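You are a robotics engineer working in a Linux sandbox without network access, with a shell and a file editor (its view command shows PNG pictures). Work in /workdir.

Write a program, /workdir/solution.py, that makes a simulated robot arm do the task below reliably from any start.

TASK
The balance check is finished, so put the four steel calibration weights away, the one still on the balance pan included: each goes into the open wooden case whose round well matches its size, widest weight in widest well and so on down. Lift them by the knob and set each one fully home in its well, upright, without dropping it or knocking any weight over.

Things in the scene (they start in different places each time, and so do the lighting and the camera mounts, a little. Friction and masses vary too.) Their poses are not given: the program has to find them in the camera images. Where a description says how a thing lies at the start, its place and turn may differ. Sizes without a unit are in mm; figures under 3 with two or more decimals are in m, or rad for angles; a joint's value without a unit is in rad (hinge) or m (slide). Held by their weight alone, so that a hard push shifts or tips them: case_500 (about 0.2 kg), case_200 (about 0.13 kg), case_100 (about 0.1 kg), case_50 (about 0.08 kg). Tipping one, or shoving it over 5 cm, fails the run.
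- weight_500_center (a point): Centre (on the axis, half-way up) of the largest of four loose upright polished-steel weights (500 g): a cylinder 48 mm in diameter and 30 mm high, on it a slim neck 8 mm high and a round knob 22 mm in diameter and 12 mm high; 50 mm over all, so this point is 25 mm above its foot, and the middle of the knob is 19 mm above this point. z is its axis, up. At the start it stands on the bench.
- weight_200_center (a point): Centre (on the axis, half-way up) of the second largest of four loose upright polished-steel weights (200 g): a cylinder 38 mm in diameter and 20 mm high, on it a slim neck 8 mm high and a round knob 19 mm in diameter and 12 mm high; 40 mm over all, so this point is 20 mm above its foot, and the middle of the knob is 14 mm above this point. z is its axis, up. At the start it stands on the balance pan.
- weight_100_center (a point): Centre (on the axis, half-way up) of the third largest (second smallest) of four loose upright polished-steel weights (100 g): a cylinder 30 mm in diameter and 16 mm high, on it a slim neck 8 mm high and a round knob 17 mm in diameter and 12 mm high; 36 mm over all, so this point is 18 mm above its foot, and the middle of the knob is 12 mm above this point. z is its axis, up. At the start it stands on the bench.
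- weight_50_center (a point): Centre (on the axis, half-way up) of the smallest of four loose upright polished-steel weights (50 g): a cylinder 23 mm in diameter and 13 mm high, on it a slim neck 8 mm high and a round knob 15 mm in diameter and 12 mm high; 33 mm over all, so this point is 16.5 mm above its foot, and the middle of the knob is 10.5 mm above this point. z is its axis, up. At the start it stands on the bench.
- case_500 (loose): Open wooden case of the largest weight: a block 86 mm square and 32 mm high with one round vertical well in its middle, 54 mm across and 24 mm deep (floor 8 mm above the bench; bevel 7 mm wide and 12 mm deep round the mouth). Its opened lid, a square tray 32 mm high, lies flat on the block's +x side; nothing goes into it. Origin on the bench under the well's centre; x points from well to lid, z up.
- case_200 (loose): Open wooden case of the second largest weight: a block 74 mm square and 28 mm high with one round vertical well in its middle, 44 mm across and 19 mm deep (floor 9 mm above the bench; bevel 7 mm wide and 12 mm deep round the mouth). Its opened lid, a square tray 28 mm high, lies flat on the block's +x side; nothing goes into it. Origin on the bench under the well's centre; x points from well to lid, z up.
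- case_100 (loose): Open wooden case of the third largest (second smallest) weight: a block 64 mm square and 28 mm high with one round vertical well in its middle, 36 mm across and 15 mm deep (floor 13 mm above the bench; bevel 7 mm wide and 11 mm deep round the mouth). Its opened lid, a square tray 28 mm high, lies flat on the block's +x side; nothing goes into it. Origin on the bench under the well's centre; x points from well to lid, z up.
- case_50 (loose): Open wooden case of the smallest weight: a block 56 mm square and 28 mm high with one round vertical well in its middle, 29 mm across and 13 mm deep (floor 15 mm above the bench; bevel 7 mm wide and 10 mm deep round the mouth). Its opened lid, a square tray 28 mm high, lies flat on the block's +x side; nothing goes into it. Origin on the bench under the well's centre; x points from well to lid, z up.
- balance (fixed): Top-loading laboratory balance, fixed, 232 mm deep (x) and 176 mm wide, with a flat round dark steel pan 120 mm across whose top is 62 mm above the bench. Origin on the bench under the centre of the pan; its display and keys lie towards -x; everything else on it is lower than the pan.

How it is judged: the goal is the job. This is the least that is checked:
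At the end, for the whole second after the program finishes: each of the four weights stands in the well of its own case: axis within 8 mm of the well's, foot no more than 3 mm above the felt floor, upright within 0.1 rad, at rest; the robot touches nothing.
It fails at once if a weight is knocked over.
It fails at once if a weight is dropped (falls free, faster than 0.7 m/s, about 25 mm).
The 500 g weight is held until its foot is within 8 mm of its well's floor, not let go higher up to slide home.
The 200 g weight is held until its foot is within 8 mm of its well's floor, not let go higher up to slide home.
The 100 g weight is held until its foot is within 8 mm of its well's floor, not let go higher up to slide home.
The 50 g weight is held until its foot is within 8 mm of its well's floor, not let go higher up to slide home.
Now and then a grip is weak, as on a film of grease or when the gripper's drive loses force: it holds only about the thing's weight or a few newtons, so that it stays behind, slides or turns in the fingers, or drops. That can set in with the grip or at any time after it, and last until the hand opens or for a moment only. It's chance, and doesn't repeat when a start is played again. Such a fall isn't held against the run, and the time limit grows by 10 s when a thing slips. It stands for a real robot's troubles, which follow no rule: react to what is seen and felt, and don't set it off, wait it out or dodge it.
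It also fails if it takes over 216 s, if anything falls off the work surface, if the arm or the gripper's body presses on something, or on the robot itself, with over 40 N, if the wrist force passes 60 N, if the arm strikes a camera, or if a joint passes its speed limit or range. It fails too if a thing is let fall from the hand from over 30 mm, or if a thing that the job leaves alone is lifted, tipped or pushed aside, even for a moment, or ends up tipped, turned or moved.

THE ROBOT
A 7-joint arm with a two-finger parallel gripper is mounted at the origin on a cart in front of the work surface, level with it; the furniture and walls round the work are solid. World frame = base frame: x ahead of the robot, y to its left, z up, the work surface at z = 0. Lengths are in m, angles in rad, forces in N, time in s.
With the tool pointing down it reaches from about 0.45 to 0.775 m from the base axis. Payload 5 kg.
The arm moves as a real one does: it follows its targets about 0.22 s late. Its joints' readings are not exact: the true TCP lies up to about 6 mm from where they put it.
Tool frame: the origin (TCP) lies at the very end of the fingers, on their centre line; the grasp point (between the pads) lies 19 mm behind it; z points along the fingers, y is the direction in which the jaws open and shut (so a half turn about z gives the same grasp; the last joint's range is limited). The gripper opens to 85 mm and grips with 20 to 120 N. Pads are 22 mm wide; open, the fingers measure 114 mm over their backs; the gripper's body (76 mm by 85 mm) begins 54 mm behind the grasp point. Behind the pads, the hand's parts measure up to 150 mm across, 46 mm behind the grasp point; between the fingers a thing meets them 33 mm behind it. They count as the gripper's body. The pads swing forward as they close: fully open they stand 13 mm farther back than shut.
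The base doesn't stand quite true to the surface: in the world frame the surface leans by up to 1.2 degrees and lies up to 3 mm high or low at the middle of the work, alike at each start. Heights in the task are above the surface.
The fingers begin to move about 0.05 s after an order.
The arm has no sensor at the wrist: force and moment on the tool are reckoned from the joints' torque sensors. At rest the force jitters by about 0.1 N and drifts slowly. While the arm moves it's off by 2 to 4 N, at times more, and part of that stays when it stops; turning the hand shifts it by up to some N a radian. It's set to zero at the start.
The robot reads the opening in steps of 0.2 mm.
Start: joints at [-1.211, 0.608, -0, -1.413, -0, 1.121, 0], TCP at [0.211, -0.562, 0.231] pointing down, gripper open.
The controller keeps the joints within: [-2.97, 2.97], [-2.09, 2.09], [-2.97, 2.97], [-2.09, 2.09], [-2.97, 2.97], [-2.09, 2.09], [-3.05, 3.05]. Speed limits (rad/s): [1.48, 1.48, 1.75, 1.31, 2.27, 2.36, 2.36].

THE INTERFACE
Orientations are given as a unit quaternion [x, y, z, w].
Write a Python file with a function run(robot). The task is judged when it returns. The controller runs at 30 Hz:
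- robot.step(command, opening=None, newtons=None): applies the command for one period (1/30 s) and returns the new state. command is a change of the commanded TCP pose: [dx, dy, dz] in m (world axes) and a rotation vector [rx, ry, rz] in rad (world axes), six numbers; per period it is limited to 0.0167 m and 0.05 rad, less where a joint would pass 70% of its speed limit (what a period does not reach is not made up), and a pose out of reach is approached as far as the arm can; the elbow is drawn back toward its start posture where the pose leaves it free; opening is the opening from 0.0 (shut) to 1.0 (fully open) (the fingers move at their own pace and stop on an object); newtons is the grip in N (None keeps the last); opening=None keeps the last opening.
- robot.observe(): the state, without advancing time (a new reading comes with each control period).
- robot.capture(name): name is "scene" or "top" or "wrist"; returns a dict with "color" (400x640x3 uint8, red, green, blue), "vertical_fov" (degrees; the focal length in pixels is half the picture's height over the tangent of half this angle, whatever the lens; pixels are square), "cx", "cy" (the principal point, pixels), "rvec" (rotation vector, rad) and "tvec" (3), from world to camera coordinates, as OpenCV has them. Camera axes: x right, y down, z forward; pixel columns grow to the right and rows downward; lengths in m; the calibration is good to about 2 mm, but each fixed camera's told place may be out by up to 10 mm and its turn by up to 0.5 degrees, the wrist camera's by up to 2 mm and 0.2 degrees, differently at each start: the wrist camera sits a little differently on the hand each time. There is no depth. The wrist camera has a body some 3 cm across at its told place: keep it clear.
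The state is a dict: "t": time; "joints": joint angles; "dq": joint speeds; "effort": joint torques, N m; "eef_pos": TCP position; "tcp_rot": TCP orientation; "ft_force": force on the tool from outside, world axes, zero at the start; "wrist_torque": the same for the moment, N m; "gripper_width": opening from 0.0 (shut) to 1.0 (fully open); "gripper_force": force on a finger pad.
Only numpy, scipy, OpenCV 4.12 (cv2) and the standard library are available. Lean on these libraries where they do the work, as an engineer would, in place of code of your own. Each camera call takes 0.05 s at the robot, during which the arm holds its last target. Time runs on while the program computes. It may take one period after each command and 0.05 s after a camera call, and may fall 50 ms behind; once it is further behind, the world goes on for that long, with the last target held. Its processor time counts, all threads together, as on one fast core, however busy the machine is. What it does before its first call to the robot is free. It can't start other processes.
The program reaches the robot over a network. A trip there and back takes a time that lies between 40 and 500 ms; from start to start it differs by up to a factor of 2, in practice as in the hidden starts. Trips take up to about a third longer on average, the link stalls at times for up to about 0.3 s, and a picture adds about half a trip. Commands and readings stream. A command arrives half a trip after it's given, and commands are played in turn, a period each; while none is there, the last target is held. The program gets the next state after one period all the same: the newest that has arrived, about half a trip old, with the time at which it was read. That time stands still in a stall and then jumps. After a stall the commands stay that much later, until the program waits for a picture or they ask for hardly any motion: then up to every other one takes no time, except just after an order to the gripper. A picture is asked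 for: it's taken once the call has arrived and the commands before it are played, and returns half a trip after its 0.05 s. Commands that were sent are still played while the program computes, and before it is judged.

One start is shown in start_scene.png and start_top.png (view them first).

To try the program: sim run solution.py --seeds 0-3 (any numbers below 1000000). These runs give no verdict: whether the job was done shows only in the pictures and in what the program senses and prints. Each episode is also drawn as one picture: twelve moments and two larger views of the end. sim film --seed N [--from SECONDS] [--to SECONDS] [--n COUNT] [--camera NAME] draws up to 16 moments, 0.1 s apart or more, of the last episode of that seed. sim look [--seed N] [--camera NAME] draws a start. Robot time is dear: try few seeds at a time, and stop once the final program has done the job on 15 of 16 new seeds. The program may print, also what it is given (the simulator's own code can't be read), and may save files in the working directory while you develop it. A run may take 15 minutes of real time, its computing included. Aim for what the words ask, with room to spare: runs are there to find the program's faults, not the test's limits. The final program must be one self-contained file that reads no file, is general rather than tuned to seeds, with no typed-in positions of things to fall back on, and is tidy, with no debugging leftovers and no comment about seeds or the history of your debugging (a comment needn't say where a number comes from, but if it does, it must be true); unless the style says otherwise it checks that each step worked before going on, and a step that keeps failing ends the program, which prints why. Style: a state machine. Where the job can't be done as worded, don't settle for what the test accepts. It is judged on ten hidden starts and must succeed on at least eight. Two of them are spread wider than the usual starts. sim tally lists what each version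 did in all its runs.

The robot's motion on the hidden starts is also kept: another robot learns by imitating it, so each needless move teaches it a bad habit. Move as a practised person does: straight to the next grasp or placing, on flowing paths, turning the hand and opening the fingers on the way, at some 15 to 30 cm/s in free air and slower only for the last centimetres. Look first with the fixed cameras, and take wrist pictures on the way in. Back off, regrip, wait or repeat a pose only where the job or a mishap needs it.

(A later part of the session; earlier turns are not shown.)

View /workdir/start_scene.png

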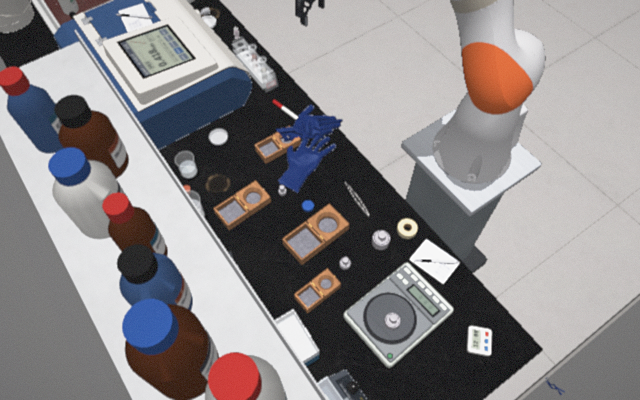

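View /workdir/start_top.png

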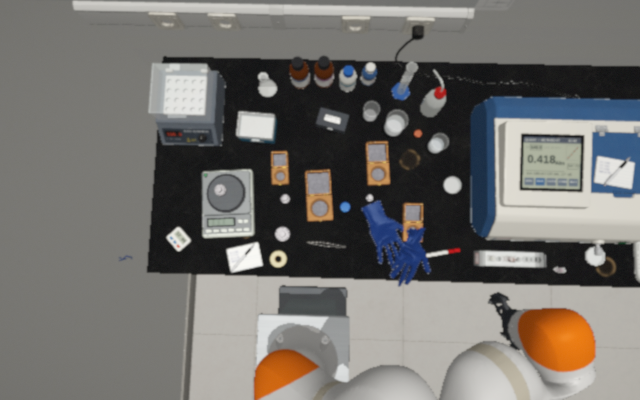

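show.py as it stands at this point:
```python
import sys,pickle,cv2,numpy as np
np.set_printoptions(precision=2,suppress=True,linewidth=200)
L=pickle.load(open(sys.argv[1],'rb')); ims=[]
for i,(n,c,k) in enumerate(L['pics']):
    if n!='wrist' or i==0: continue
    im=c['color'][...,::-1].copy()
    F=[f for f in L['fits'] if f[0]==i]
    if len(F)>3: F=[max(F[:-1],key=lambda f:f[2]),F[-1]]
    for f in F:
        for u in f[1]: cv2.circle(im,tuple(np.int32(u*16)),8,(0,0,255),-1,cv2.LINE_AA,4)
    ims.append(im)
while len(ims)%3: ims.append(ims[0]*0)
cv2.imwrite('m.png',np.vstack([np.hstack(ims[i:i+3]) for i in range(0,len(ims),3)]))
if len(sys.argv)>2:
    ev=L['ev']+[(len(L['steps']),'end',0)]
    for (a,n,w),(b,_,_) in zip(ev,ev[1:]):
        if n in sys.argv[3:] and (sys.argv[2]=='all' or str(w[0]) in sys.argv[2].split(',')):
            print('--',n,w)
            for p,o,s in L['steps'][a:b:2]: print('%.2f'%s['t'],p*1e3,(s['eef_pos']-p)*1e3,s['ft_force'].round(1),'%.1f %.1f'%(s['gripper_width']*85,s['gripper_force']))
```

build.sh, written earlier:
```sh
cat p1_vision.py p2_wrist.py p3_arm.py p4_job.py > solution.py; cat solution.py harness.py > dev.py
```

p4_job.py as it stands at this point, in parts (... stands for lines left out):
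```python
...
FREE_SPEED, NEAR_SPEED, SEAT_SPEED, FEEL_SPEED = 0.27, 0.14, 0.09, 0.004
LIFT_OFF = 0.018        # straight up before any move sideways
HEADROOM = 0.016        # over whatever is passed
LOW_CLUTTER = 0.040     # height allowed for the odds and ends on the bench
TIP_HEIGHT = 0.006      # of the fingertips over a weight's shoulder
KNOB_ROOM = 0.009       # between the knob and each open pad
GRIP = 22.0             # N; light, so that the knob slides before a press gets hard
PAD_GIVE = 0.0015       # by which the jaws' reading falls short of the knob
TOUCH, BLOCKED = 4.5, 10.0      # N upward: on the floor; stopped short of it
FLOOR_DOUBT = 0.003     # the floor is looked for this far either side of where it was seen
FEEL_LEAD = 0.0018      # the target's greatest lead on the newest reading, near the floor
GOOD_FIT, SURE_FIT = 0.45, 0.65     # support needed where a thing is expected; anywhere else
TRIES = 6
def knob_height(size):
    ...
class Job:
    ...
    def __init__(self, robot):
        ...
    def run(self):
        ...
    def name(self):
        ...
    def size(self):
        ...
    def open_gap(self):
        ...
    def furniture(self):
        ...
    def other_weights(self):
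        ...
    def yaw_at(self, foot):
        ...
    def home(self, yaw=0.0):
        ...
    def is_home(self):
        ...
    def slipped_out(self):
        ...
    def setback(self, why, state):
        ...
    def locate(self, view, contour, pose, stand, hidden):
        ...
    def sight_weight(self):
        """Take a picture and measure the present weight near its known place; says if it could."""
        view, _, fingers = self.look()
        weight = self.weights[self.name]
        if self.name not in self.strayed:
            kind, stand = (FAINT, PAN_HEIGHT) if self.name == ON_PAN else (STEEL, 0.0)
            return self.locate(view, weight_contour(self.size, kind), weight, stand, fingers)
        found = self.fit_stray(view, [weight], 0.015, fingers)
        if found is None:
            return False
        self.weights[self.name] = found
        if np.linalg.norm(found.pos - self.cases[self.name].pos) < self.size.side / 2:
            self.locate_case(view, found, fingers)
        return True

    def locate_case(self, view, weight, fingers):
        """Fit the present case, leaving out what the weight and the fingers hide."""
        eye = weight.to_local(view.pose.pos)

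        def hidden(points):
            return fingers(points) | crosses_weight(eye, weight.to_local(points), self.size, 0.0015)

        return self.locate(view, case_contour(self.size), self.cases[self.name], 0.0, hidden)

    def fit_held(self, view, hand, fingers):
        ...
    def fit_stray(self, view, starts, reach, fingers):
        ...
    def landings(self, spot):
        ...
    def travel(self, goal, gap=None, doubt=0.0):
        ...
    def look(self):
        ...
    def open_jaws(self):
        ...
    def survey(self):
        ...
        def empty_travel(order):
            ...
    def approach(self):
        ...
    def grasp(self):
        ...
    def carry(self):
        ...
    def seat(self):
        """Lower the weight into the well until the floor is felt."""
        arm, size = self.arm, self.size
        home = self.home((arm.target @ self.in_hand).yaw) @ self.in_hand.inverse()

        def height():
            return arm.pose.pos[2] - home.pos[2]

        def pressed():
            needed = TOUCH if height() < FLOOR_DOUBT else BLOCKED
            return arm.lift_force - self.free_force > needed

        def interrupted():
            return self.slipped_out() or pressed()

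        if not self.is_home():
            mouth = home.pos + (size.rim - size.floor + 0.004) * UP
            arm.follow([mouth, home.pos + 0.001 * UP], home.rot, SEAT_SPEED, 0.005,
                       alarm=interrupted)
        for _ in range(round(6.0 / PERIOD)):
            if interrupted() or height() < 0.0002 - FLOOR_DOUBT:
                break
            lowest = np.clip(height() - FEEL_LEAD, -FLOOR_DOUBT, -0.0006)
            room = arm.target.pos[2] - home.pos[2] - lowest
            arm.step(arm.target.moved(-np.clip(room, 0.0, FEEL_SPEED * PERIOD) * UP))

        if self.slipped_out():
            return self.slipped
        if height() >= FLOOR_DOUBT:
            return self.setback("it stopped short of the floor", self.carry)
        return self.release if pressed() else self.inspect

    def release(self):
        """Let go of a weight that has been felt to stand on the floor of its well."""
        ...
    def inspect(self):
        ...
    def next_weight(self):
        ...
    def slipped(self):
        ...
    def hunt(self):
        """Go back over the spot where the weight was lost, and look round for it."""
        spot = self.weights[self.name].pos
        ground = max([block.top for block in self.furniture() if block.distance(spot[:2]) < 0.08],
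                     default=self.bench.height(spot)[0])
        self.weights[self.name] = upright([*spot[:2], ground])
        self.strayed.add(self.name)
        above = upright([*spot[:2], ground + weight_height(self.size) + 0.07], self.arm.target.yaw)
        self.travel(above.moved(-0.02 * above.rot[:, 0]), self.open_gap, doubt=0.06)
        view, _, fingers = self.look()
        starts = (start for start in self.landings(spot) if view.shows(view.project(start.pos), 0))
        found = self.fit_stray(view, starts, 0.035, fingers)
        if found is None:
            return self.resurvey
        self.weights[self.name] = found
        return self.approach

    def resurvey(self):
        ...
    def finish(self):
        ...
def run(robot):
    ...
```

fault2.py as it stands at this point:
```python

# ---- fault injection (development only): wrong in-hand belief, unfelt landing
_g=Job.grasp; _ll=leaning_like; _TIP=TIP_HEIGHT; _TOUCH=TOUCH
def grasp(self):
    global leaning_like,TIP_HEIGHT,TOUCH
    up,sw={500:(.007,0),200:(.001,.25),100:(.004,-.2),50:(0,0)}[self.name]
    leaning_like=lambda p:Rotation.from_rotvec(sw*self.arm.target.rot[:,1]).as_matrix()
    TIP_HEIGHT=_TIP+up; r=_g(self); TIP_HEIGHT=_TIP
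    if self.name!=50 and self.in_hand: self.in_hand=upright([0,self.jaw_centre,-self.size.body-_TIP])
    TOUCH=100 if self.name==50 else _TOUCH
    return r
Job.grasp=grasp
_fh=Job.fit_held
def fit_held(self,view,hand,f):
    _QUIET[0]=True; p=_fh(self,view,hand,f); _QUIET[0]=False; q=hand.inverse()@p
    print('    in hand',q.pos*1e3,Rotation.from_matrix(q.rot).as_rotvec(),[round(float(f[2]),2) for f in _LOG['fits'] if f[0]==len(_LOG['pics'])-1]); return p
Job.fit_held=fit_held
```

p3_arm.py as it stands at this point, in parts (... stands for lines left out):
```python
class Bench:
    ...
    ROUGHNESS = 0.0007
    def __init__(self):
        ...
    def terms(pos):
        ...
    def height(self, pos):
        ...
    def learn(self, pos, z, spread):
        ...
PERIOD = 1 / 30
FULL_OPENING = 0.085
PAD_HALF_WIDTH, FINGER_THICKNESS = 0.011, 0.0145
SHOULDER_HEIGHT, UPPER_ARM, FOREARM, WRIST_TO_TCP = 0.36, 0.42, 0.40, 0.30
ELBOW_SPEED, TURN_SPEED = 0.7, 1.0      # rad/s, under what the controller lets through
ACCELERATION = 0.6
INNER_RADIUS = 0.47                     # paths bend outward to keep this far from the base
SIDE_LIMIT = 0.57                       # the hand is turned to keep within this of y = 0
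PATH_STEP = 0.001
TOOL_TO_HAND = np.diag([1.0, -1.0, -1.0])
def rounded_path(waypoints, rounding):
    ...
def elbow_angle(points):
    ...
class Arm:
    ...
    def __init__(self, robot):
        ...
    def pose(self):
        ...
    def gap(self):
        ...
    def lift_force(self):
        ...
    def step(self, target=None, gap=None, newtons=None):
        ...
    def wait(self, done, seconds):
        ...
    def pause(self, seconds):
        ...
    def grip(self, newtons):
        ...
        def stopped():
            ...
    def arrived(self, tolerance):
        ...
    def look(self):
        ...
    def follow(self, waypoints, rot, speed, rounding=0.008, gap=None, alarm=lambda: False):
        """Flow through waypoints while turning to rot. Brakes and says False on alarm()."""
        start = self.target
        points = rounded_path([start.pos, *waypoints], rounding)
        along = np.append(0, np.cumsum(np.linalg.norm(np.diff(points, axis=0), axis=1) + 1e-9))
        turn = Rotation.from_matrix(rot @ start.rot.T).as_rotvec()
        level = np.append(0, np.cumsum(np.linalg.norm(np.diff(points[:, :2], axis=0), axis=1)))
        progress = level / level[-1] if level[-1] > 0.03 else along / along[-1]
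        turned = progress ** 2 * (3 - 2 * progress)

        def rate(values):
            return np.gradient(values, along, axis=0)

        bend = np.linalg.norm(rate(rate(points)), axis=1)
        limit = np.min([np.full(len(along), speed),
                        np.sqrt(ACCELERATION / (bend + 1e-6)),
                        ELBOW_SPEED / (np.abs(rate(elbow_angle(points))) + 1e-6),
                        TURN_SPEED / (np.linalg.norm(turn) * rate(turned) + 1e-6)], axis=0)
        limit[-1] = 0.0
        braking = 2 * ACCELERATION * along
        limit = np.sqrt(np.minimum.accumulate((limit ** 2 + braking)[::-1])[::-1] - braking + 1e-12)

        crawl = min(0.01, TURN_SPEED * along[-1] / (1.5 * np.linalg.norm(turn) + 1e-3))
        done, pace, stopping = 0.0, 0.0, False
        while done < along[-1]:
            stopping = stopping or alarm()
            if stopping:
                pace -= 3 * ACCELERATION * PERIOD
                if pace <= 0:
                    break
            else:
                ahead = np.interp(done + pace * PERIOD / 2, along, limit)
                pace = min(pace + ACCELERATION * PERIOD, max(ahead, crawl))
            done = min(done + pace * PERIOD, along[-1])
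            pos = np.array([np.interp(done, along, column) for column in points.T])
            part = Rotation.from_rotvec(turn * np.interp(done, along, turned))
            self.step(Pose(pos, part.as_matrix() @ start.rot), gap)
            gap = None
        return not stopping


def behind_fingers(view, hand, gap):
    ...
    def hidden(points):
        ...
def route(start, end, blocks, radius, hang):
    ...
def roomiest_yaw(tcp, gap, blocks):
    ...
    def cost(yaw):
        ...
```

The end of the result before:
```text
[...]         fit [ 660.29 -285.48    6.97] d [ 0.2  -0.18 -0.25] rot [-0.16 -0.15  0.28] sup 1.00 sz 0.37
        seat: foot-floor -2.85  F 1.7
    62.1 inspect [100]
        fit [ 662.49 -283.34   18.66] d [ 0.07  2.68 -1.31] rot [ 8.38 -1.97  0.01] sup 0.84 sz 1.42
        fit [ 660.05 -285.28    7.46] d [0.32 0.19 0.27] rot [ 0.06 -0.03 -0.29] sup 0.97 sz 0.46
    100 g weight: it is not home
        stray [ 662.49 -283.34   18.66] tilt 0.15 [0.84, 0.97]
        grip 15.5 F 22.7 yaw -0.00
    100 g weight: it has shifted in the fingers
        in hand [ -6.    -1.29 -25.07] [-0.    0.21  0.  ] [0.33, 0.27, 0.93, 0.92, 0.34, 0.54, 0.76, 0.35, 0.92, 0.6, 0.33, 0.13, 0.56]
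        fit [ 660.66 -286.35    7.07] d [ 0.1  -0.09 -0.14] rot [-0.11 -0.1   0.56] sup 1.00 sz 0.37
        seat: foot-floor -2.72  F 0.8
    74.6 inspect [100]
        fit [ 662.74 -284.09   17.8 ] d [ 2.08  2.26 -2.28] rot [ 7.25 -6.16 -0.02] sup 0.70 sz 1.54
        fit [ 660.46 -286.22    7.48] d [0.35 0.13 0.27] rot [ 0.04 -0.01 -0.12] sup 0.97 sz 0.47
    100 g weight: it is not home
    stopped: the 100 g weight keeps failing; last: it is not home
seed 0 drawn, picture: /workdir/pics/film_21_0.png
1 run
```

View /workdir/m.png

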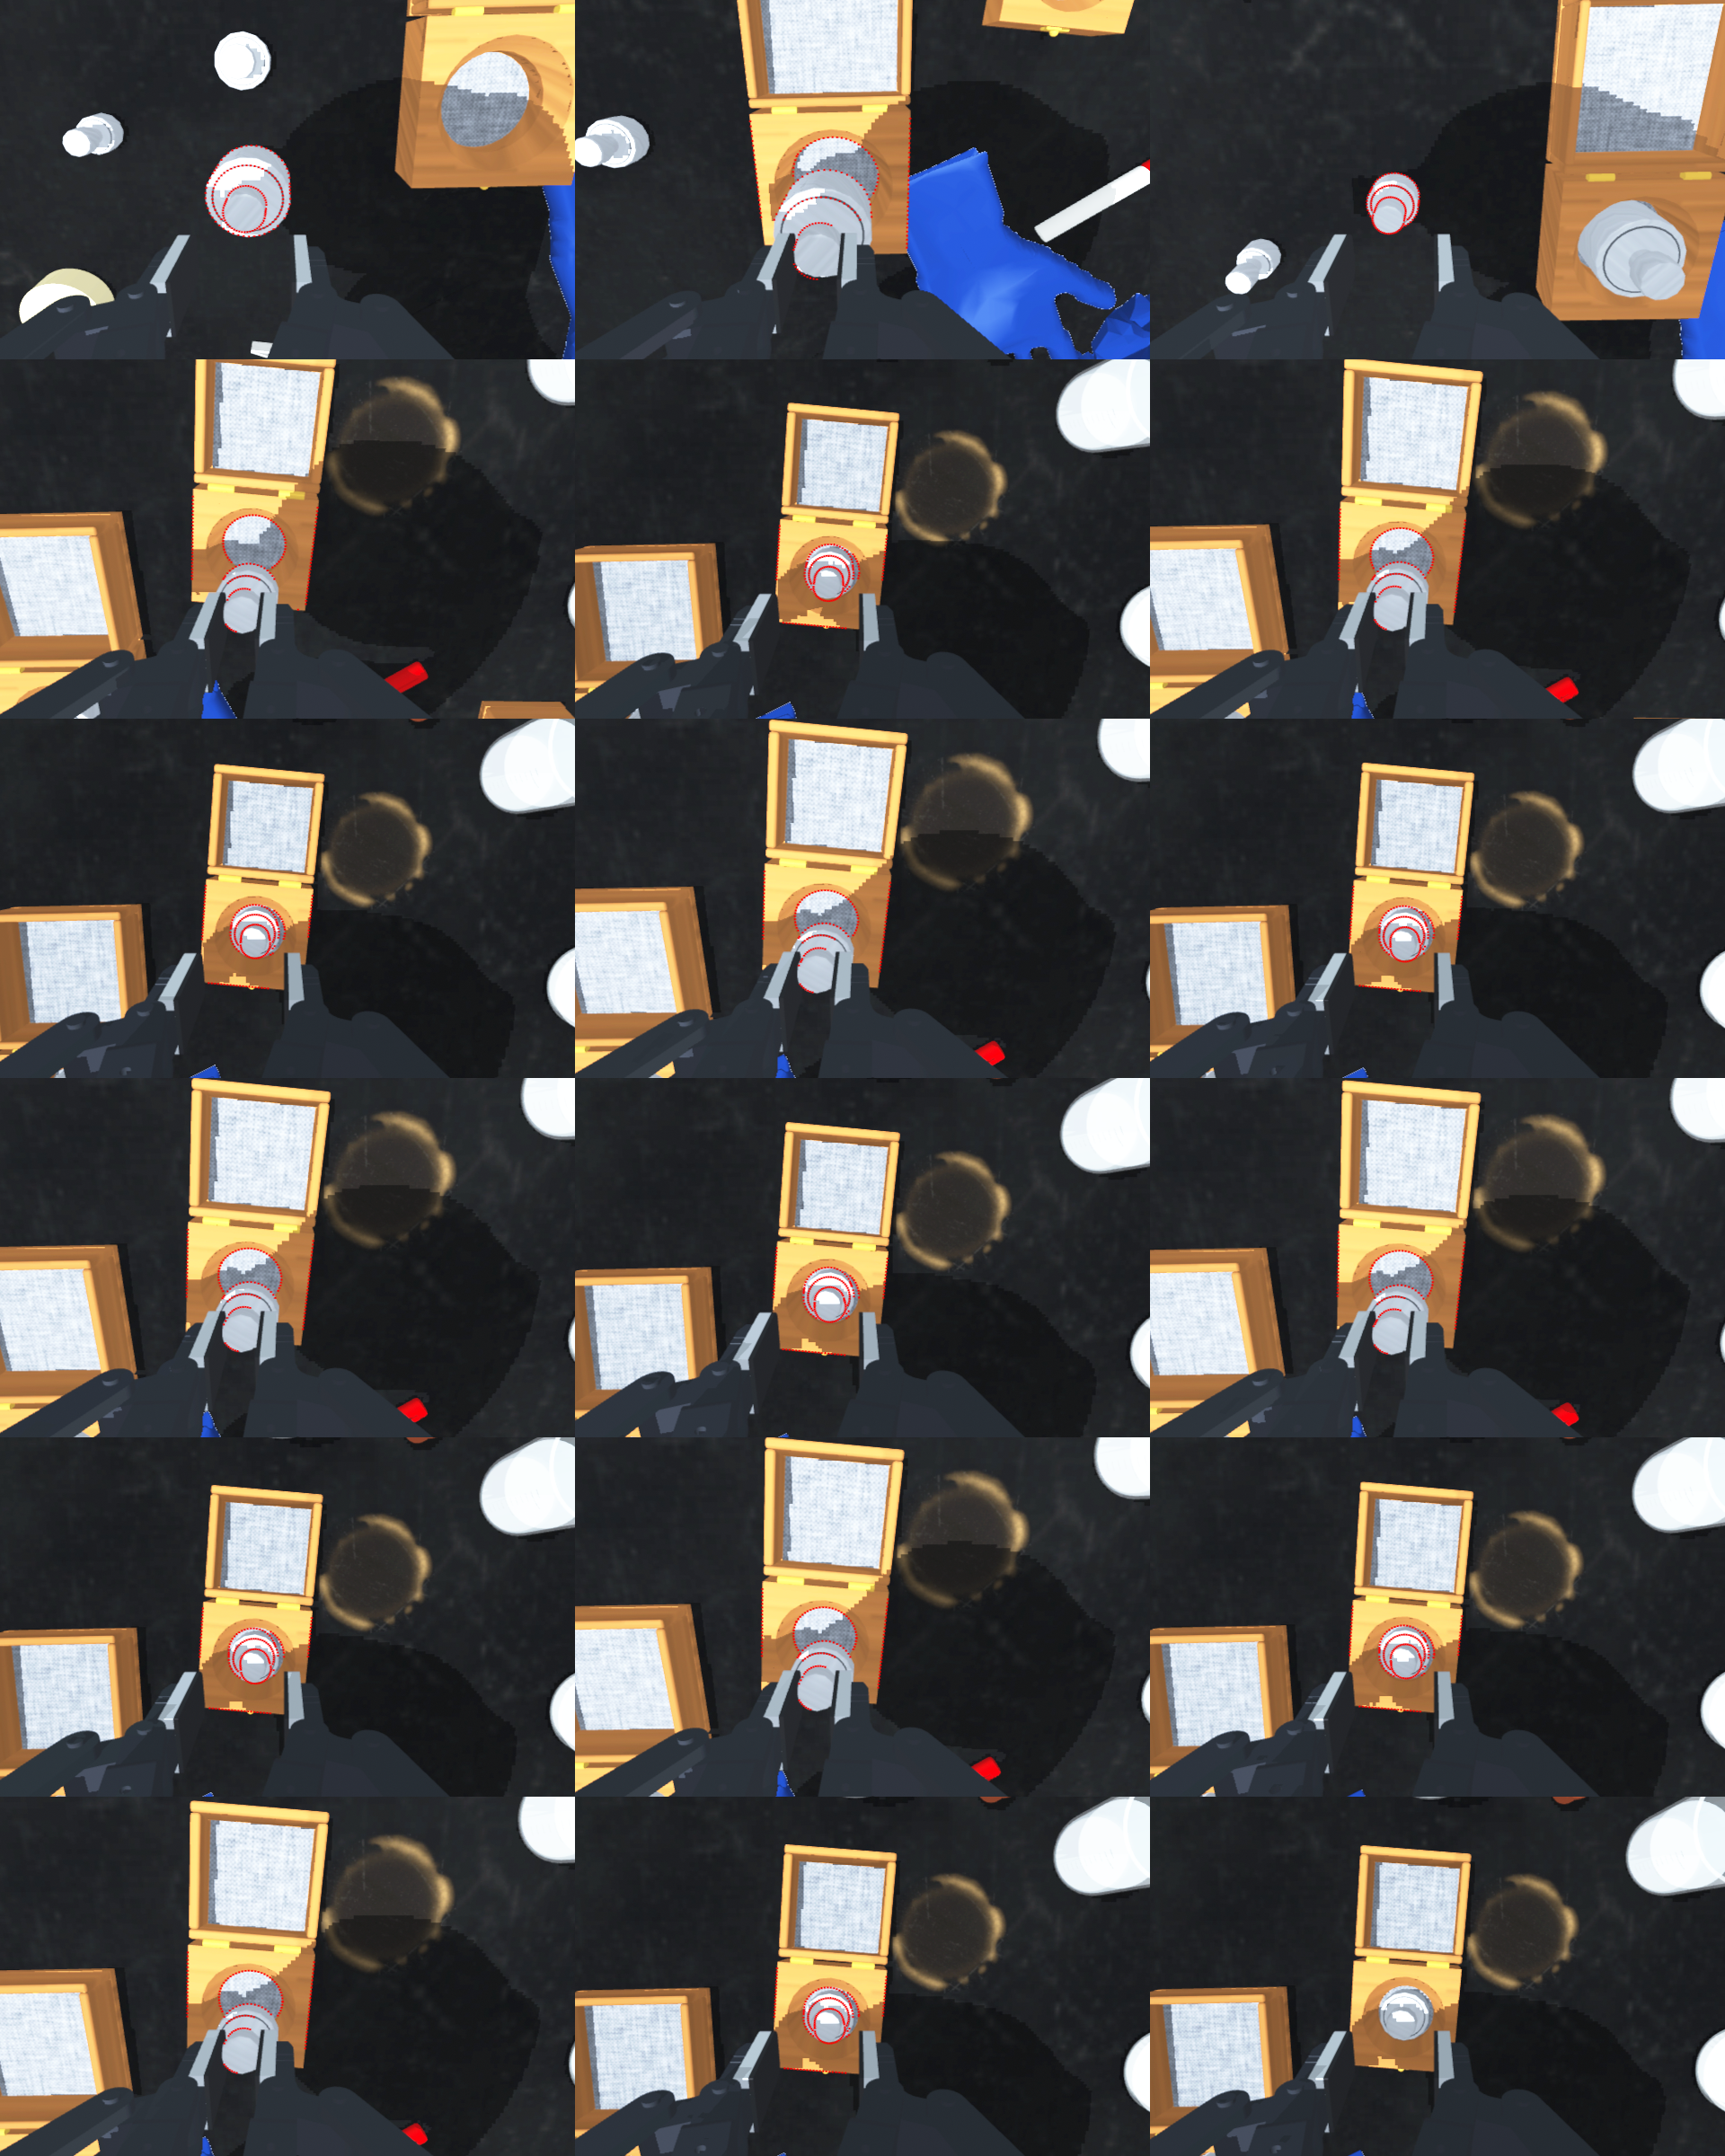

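```bash
cd /workdir; python3 - <<'E'
s=open('p4_job.py').read()
a=s.index("        self.weights[self.name] = found\n        if np.linalg.norm(found.pos - self.cases");b=s.index("    def locate_case(")
s=s[:a]+'''        if np.linalg.norm(found.pos - self.home().pos) < self.size.side / 2:
            self.locate_case(view, found, fingers)
        if np.linalg.norm(found.pos - self.home().pos) < 0.008:
            found = self.fit_home(view, fingers) or found
        self.weights[self.name] = found
        return True

    def fit_home(self, view, fingers):
        """The weight's pose if it stands on the floor of its well, else None."""
        home = self.home()

        def hidden(points):
            # Low down, the well's own edges are easily taken for the weight's.
            return fingers(points) | (points[:, 2] < home.pos[2] + self.size.body - 0.003)

        fit = settle(view, weight_contour(self.size, FAINT), home, 0.004,
                     [0.01, 0.01, 0.0007, 0.005, 0.005, 0.01], hidden)
        return fit.pose if fit.support > SURE_FIT else None

'''+s[b:]
open('p4_job.py','w').write(s)
s=open('fault2.py').read()
s=s.replace("upright([0,self.jaw_centre,-self.size.body-_TIP])","upright([-sw*(.014-_TIP-up),self.jaw_centre,-self.size.body-_TIP])")
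open('fault2.py','w').write(s)
E
sh build.sh; cat dev.py fault2.py > f2.py; sim run f2.py --seeds 0 > o1.txt; cat o1.txt; python3 show.py $(grep -o 'data/run.*pkl' o1.txt)
```

```text
seed 0: ran (53.47 s, 0.73 s of it while the program computed)
  peaks (forces smoothed over 0.04 s; joint_speed as a share of its limit): {'wrist_N': 20.61, 'joint_speed': 0.68}
  printed:
    data/run_1799227888743399150.pkl
    0.0 approach [500]
        fit [489.25 -33.25   3.87] d [ 1.33 -0.23  3.87] rot [-0.13 -0.08 -0.  ] sup 1.00 sz 0.49
        grip 20.1 F 22.7 yaw -0.00
    500 g weight: it has shifted in the fingers
        in hand [  0.33  -1.96 -43.04] [-0. -0. -0.] [0.97, 0.33, 0.96, 0.44, 0.45, 0.97, 0.37, 0.45, 0.96, 0.42, 0.56, 0.97, 0.49]
        fit [ 541.53 -164.6     5.26] d [0.58 0.03 1.5 ] rot [-0.18 -0.12  1.03] sup 0.99 sz 0.36
        seat: foot-floor 0.49  F 9.4
    10.3 approach [100]
        fit [561.95 -30.27   3.16] d [-0.28 -0.09 -0.87] rot [-0.03  0.26  0.  ] sup 0.99 sz 0.72
        grip 15.3 F 22.5 yaw -0.00
    100 g weight: it has shifted in the fingers
        in hand [ -5.78  -1.23 -28.64] [-0.    0.18  0.  ] [0.42, 0.26, 0.96, 0.97, 0.3, 0.96, 0.96, 0.06, 0.96, 0.43, 0.12, 0.13, 0.28]
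        fit [ 659.96 -284.58    7.  ] d [ 0.28 -0.14  1.12] rot [-0.17 -0.14 -0.61] sup 1.00 sz 0.36
        seat: foot-floor -2.40  F 0.5
    22.5 inspect [100]
        fit [ 662.19 -282.39   19.09] d [ 2.24  1.65 -0.91] rot [ 5.19 -7.02 -0.02] sup 0.76 sz 1.51
        fit [ 659.71 -284.31    7.4 ] d [ 0.31 -0.28  0.58] rot [ 0.08 -0.01 -0.11] sup 0.97 sz 0.52
        fit [ 660.07 -284.02   20.46] d [-0.17 -0.23  0.05] rot [-0. -0.  0.] sup 0.96 sz 0.62
        stray [ 660.07 -284.02   20.46] tilt 0.00 [0.76, 0.96, 0.97]
    24.2 approach [200]
        fit [602.53 263.01  63.02] d [ 0.8  -0.35  1.77] rot [-0.    0.11 -0.  ] sup 0.86 sz 0.81
        grip 17.4 F 22.3 yaw -0.00
    200 g weight: it has shifted in the fingers
        in hand [  2.27  -1.65 -34.97] [-0.  -0.1  0. ] [0.93, 0.93, 0.32, 0.65, 0.69, 0.95, 0.49, 0.95, 0.95, 0.53, 0.9, 0.95, 0.53]
        fit [709.32  49.52   3.29] d [-0.01 -0.09 -0.38] rot [-0.06 -0.03  2.36] sup 1.00 sz 0.34
        seat: foot-floor -0.74  F 4.6
    34.9 approach [50]
        fit [520.82  56.09   3.01] d [0.15 0.08 0.23] rot [-0.08  0.07 -0.  ] sup 0.95 sz 0.68
        grip 13.4 F 22.8 yaw -0.00
        in hand [ -0.36  -1.51 -20.02] [-0.    0.01 -0.  ] [1.0]
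        fit [ 449.94 -472.24    9.26] d [ 0.4  -0.09  0.71] rot [-0.25 -0.05 -0.4 ] sup 1.00 sz 0.38
        seat: foot-floor -2.17  F 20.4
    48.4 inspect [50]
        fit [ 451.13 -472.75   24.27] d [ 0.64 -0.5   0.01] rot [-0.71 -0.89  0.  ] sup 0.80 sz 1.59
        fit [ 449.66 -471.95    9.05] d [ 0.29 -0.25 -0.04] rot [-0.06  0.    0.04] sup 1.00 sz 0.47
        fit [ 450.75 -472.53   24.26] d [ 0.54 -0.06  0.21] rot [-0.08 -0.01 -0.  ] sup 1.00 sz 0.60
        stray [ 450.75 -472.53   24.26] tilt 0.00 [0.8, 1.0, 1.0]
    50.1 finish []
    all four weights are in their cases
seed 0 drawn, picture: /workdir/pics/film_22_0.png
1 run
```

```bash
cd /workdir; python3 - <<'E'
s=open('p4_job.py').read()
a=s.index("        for _ in range(round(6.0 / PERIOD)):");b=s.index("        if self.slipped_out():\n            return self.slipped\n        if height()")
s=s[:a]+'''        for _ in range(round(5.0 / PERIOD)):
            aim = arm.target.pos[2] - home.pos[2]
            if interrupted() or aim < 1e-5 - FLOOR_DOUBT:
                break
            lowest = np.clip(height() - FEEL_LEAD, -FLOOR_DOUBT, -0.0006)
            arm.step(arm.target.moved(-np.clip(aim - lowest, 0.0, FEEL_SPEED * PERIOD) * UP))
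        stop = interrupted() or arm.wait(interrupted, 1.0)

'''+s[b:]
s=s.replace("        stop = interrupted() or arm.wait(interrupted, 1.0)\n","        arm.wait(interrupted, 1.0)\n")
open('p4_job.py','w').write(s)
s=open('p3_arm.py').read()
s=s.replace("        level = np.append(0,","        effort = np.linalg.norm(turn * [3, 3, 1])   # tilting swings the whole wrist about\n        level = np.append(0,")
s=s.replace("(np.linalg.norm(turn) * rate","(effort * rate").replace("1.5 * np.linalg.norm(turn) +","1.5 * effort +")
open('p3_arm.py','w').write(s)
E
sh build.sh; sim run dev.py --seeds 102 > o1.txt; grep -v ' fit ' o1.txt; cat > plot.py <<'E'
import sys,pickle,cv2,numpy as np
L=pickle.load(open(sys.argv[1],'rb'));S=[s for _,_,s in L['steps']]
t=np.array([s['t'] for s in S]);k=np.r_[True,np.diff(t)>0];t=t[k];P=np.array([s['eef_pos'] for s in S])[k];F=np.array([s['ft_force'][2] for s in S])[k];G=np.array([s['gripper_width'] for s in S])[k]
v=np.linalg.norm(np.gradient(P,t,axis=0),axis=1)
im=np.full((1100,1800,3),255,'u1');pl=lambda x,y,c:cv2.polylines(im,[np.int32(np.c_[x,y])],False,c,1,cv2.LINE_AA)
X=t*1780/t[-1]
for y in(0,.1,.2,.3):pl([0,1800],[400-y*1200]*2,(200,200,200))
for s in range(int(t[-1])):pl([s*1780/t[-1]]*2,[400,410],(0,0,0))
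pl(X,400-v*1200,(255,0,0));pl(X,400-P[:,2]*1200,(0,150,0));pl(X,480-F*4,(0,0,255));pl(X,560-G*100,(0,0,0))
pl(400-P[:,1]*800,1200-P[:,0]*800,(255,0,0));pl(1250-P[:,1]*900,1000-P[:,2]*900,(0,150,0))
cv2.imwrite('m.png',im)
E
python3 plot.py $(grep -o 'data/run.*pkl' o1.txt)
```

View /workdir/m.png

```text
seed 102: ran (43.79 s, 0.57 s of it while the program computed)
  peaks (forces smoothed over 0.04 s; joint_speed as a share of its limit): {'wrist_N': 20.28, 'joint_speed': 0.49}
  printed:
    data/run_1799227989905626827.pkl
    0.0 approach [500]
        grip 20.6 F 22.7 yaw 0.00
        seat: foot-floor -0.57  F 4.6
    11.3 approach [50]
        grip 13.6 F 22.5 yaw 0.00
        seat: foot-floor -1.13  F 7.2
    19.5 approach [100]
        grip 15.7 F 22.5 yaw 1.05
        seat: foot-floor -1.17  F 4.9
    29.0 approach [200]
        grip 17.7 F 22.4 yaw 0.00
    200 g weight: it has shifted in the fingers
        seat: foot-floor -1.08  F 5.1
    40.1 finish []
    all four weights are in their cases
seed 102 drawn, picture: /workdir/pics/film_23_102.png
1 run
```

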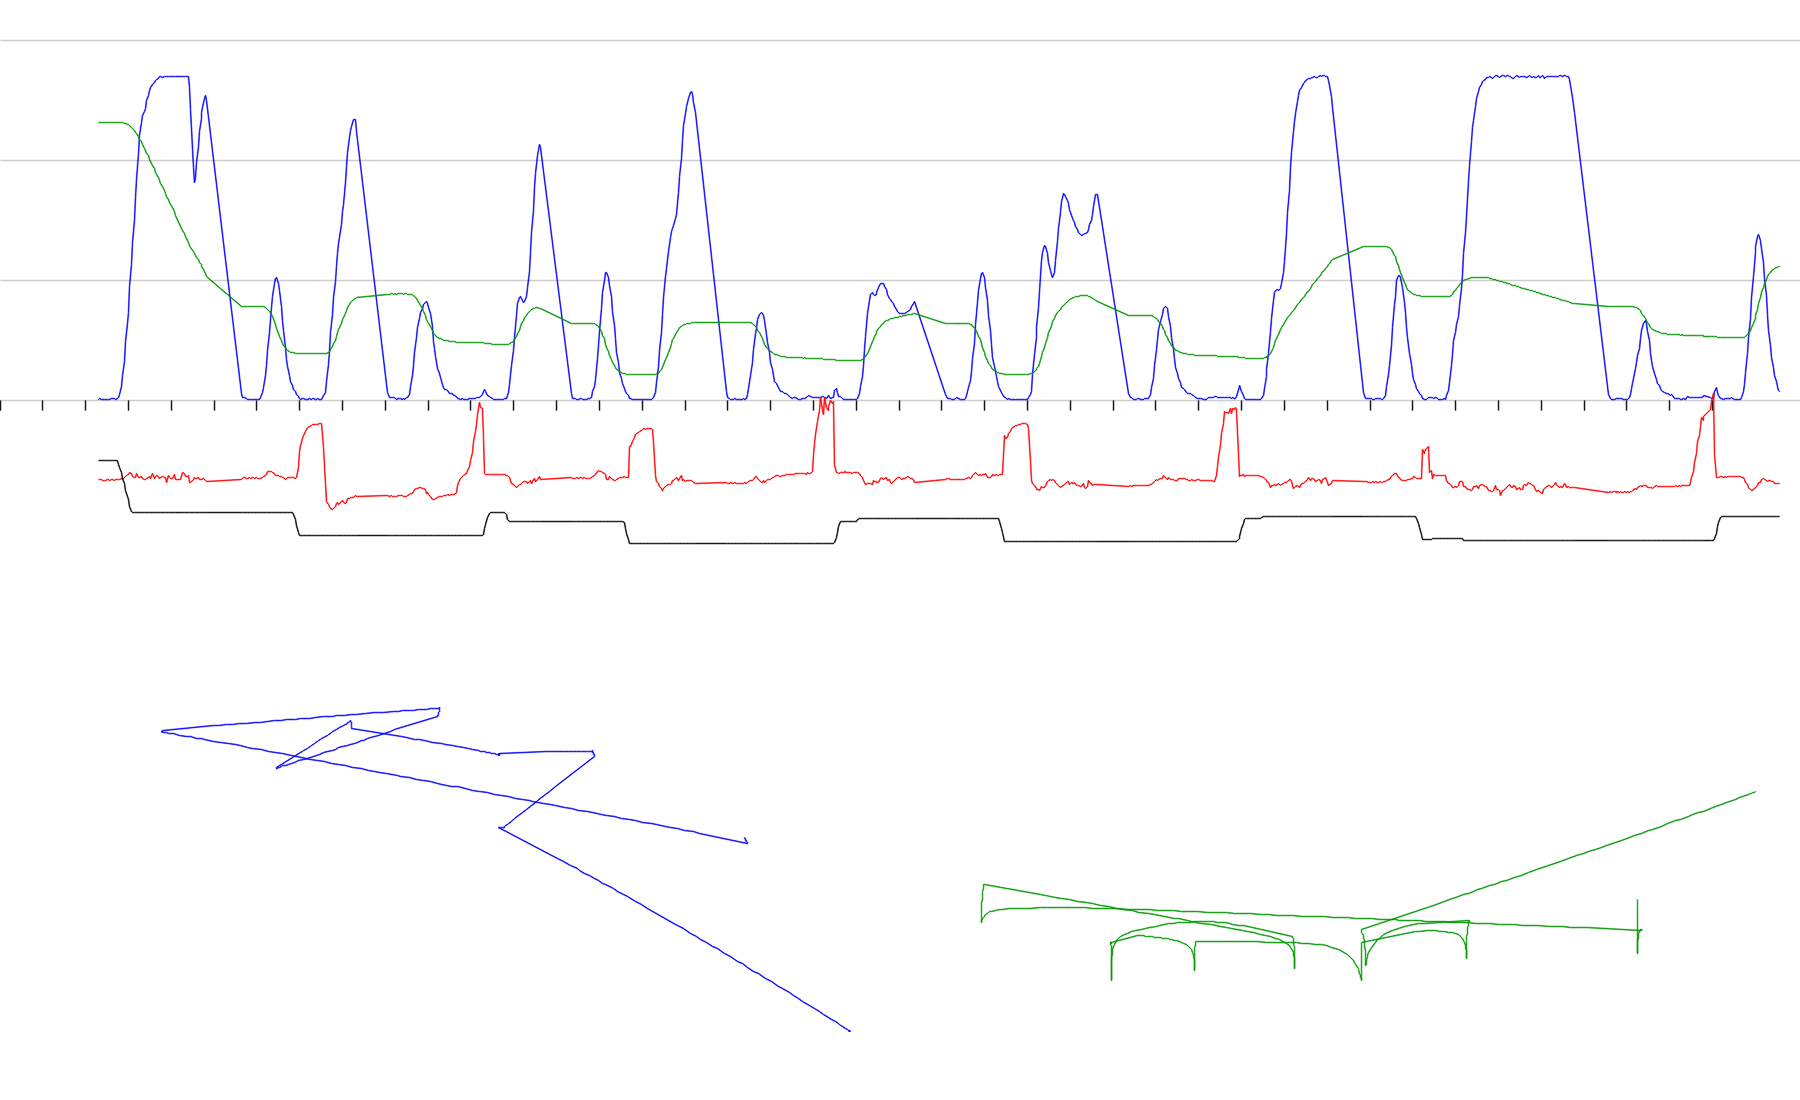

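```bash
cd /workdir; sed -n '/approach \[200/,$p' o1.txt; python3 show.py $(grep -o 'data/run.*pkl' o1.txt) 200 grasp carry | sed -n 18,50p
```

View /workdir/m.png

```text
    29.0 approach [200]
        fit [585.5  297.69  60.13] d [-0.03  0.05 -0.06] rot [-0.03  0.15 -0.  ] sup 0.93 sz 0.66
        grip 17.7 F 22.4 yaw 0.00
        fit [ 444.15 -429.83   54.78] d [-2.64  1.73  3.21] rot [ 0.03  2.8  -0.  ] sup 0.52 sz 0.97
        fit [ 456.82 -433.18   44.47] d [-0.01 -1.63 -8.61] rot [-0.04  3.55  0.  ] sup 0.36 sz 0.87
        fit [ 443.77 -430.67   56.12] d [-3.01  0.88  4.56] rot [ 0.05  4.85 -0.  ] sup 0.52 sz 1.76
        fit [ 443.43 -430.61   58.04] d [6.7  0.93 4.95] rot [-0.01 -9.07 -0.  ] sup 0.71 sz 4.03
        fit [ 456.68 -432.91   42.82] d [-0.15 -1.35 -6.26] rot [ 0.02  2.42 -0.  ] sup 0.41 sz 0.82
        fit [ 448.26 -431.48   38.07] d [ 1.48  0.07 -9.5 ] rot [-0.06 -0.77 -0.  ] sup 0.85 sz 0.92
        fit [ 439.63 -429.98   49.2 ] d [2.89 1.57 0.11] rot [ 0.07 -4.61  0.01] sup 0.72 sz 5.06
        fit [ 455.01 -432.36   40.58] d [-1.82 -0.81 -4.5 ] rot [ 0.02  4.03 -0.  ] sup 0.39 sz 0.82
        fit [ 448.25 -431.47   38.01] d [ 1.47  0.08 -5.56] rot [-0.06 -0.82 -0.  ] sup 0.84 sz 0.92
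        fit [ 439.07 -432.     40.52] d [ 2.34 -0.46 -4.57] rot [-0.07 -5.78 -0.01] sup 0.65 sz 5.02
        fit [ 453.56 -431.81   38.24] d [-3.27 -0.26 -2.85] rot [ 0.11  5.19 -0.01] sup 0.55 sz 0.67
        fit [ 448.24 -431.46   37.93] d [ 1.46  0.09 -1.64] rot [-0.06 -0.86 -0.  ] sup 0.84 sz 0.92
        fit [ 437.84 -428.97   31.2 ] d [ 1.1   2.58 -9.89] rot [ 0.02 -1.49 -0.  ] sup 0.52 sz 1.58
    200 g weight: it has shifted in the fingers
        fit [ 454.41 -431.24    5.94] d [0.35 0.58 0.45] rot [-0.06 -0.1  -4.55] sup 1.00 sz 0.52
        seat: foot-floor -1.08  F 5.1
    40.1 finish []
    all four weights are in their cases
seed 102 drawn, picture: /workdir/pics/film_23_102.png
1 run
32.92 [585.5  298.46  86.13] [-0.02 -0.13  4.5 ] [1.1 1.  0.2] 36.9 0.0
32.99 [585.5  298.46  86.13] [-0.08 -0.06  2.5 ] [0.7 0.8 0.5] 36.9 0.0
33.06 [585.5  298.46  86.13] [-0.05 -0.06  1.39] [0.5 0.5 0.7] 36.9 0.0
33.12 [585.5  298.46  86.13] [-0.06 -0.01  0.74] [0.6 0.3 0.5] 31.1 0.0
33.19 [585.5  298.46  86.13] [-0.03  0.01  0.42] [0.6 0.4 0.4] 21.3 0.0
33.27 [585.5  298.46  86.13] [0.05 0.01 0.38] [-0.4 -0.2  6.7] 17.7 22.4
-- carry [200]
33.28 [585.47 298.33  86.78] [ 0.08  0.15 -0.28] [-0.9 -0.4  7.2] 17.7 22.4
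33.37 [585.34 297.62  90.03] [ 0.25  0.86 -3.56] [-0.8 -0.5  8.3] 17.7 22.5
33.43 [584.93 295.48  95.6 ] [ 0.63  3.03 -9.29] [0.4 0.4 2.4] 17.7 22.2
33.49 [584.21 291.71  99.45] [  1.31   6.76 -13.26] [0.6 0.7 1.3] 18.4 7.7
33.54 [583.01 285.38 101.65] [  2.49  13.09 -15.48] [0.5 0.6 1.2] 18.4 7.5
33.62 [581.24 276.07 102.45] [  4.26  22.43 -16.3 ] [0.5 0.5 1.2] 18.4 6.7
33.69 [578.96 264.1  102.58] [  6.52  34.42 -16.43] [0.5 0.6 1.1] 18.4 6.7
33.76 [576.19 249.51 102.58] [  9.29  48.98 -16.45] [0.5 0.6 1.1] 18.4 6.7
33.83 [572.94 232.39 102.58] [ 12.48  66.05 -16.23] [ 0.4  0.7 -0.8] 18.4 6.6
33.89 [569.57 214.71 102.58] [ 15.75  83.44 -15.13] [ 0.7  0.9 -1.4] 18.4 6.5
33.96 [566.21 197.02 102.58] [ 18.93 100.3  -12.57] [ 0.8  1.  -1.9] 18.4 6.3
34.02 [562.85 179.34 102.54] [ 21.95 116.13  -9.26] [ 0.7  0.9 -1.8] 18.4 5.2
34.09 [559.49 161.66 102.22] [ 24.8  130.49  -5.75] [ 1.1  1.  -0.4] 18.4 3.8
34.16 [556.13 143.99 101.57] [ 27.17 142.77  -2.71] [ 0.9  1.7 -0.3] 18.0 5.7
34.23 [552.77 126.32 100.85] [ 29.09 152.55  -0.48] [ 0.8  1.  -1.7] 16.5 21.5
34.30 [549.41 108.65 100.13] [ 30.35 158.45   1.25] [ 1.1  2.  -2.4] 16.5 21.5
34.37 [546.05  90.98  99.41] [ 31.43 162.98   2.5 ] [ 1.   1.9 -2.5] 16.5 21.5
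34.41 [542.69  73.31  98.68] [ 33.17 171.45   3.4 ] [ 1.6  1.9 -1.7] 16.5 21.5
34.49 [539.33  55.64  97.96] [ 32.97 169.21   4.36] [ 0.5  2.5 -1.3] 16.5 21.5
34.57 [535.97  37.97  97.24] [ 32.87 167.94   5.17] [ 1.7  2.1 -1.3] 16.5 21.5
34.62 [532.61  20.31  96.51] [ 33.44 170.53   5.84] [ 0.9  1.1 -1. ] 16.5 21.6
34.69 [529.25   2.64  95.79] [ 33.57 170.77   6.31] [ 0.6  1.2 -1.7] 16.5 21.6
34.76 [525.89 -15.03  95.07] [ 33.62 170.86   6.6 ] [ 0.3  1.7 -2.7] 16.5 21.6
34.83 [522.53 -32.7   94.34] [ 33.23 168.69   6.67] [ 0.6  1.5 -2.9] 16.5 21.6
34.88 [519.17 -50.37  93.62] [ 34.04 173.2    6.94] [ 0.8  1.3 -2.7] 16.5 21.6
34.96 [515.81 -68.04  92.9 ] [ 33.67 170.96   6.92] [ 0.8  1.9 -2.4] 16.5 21.6
```

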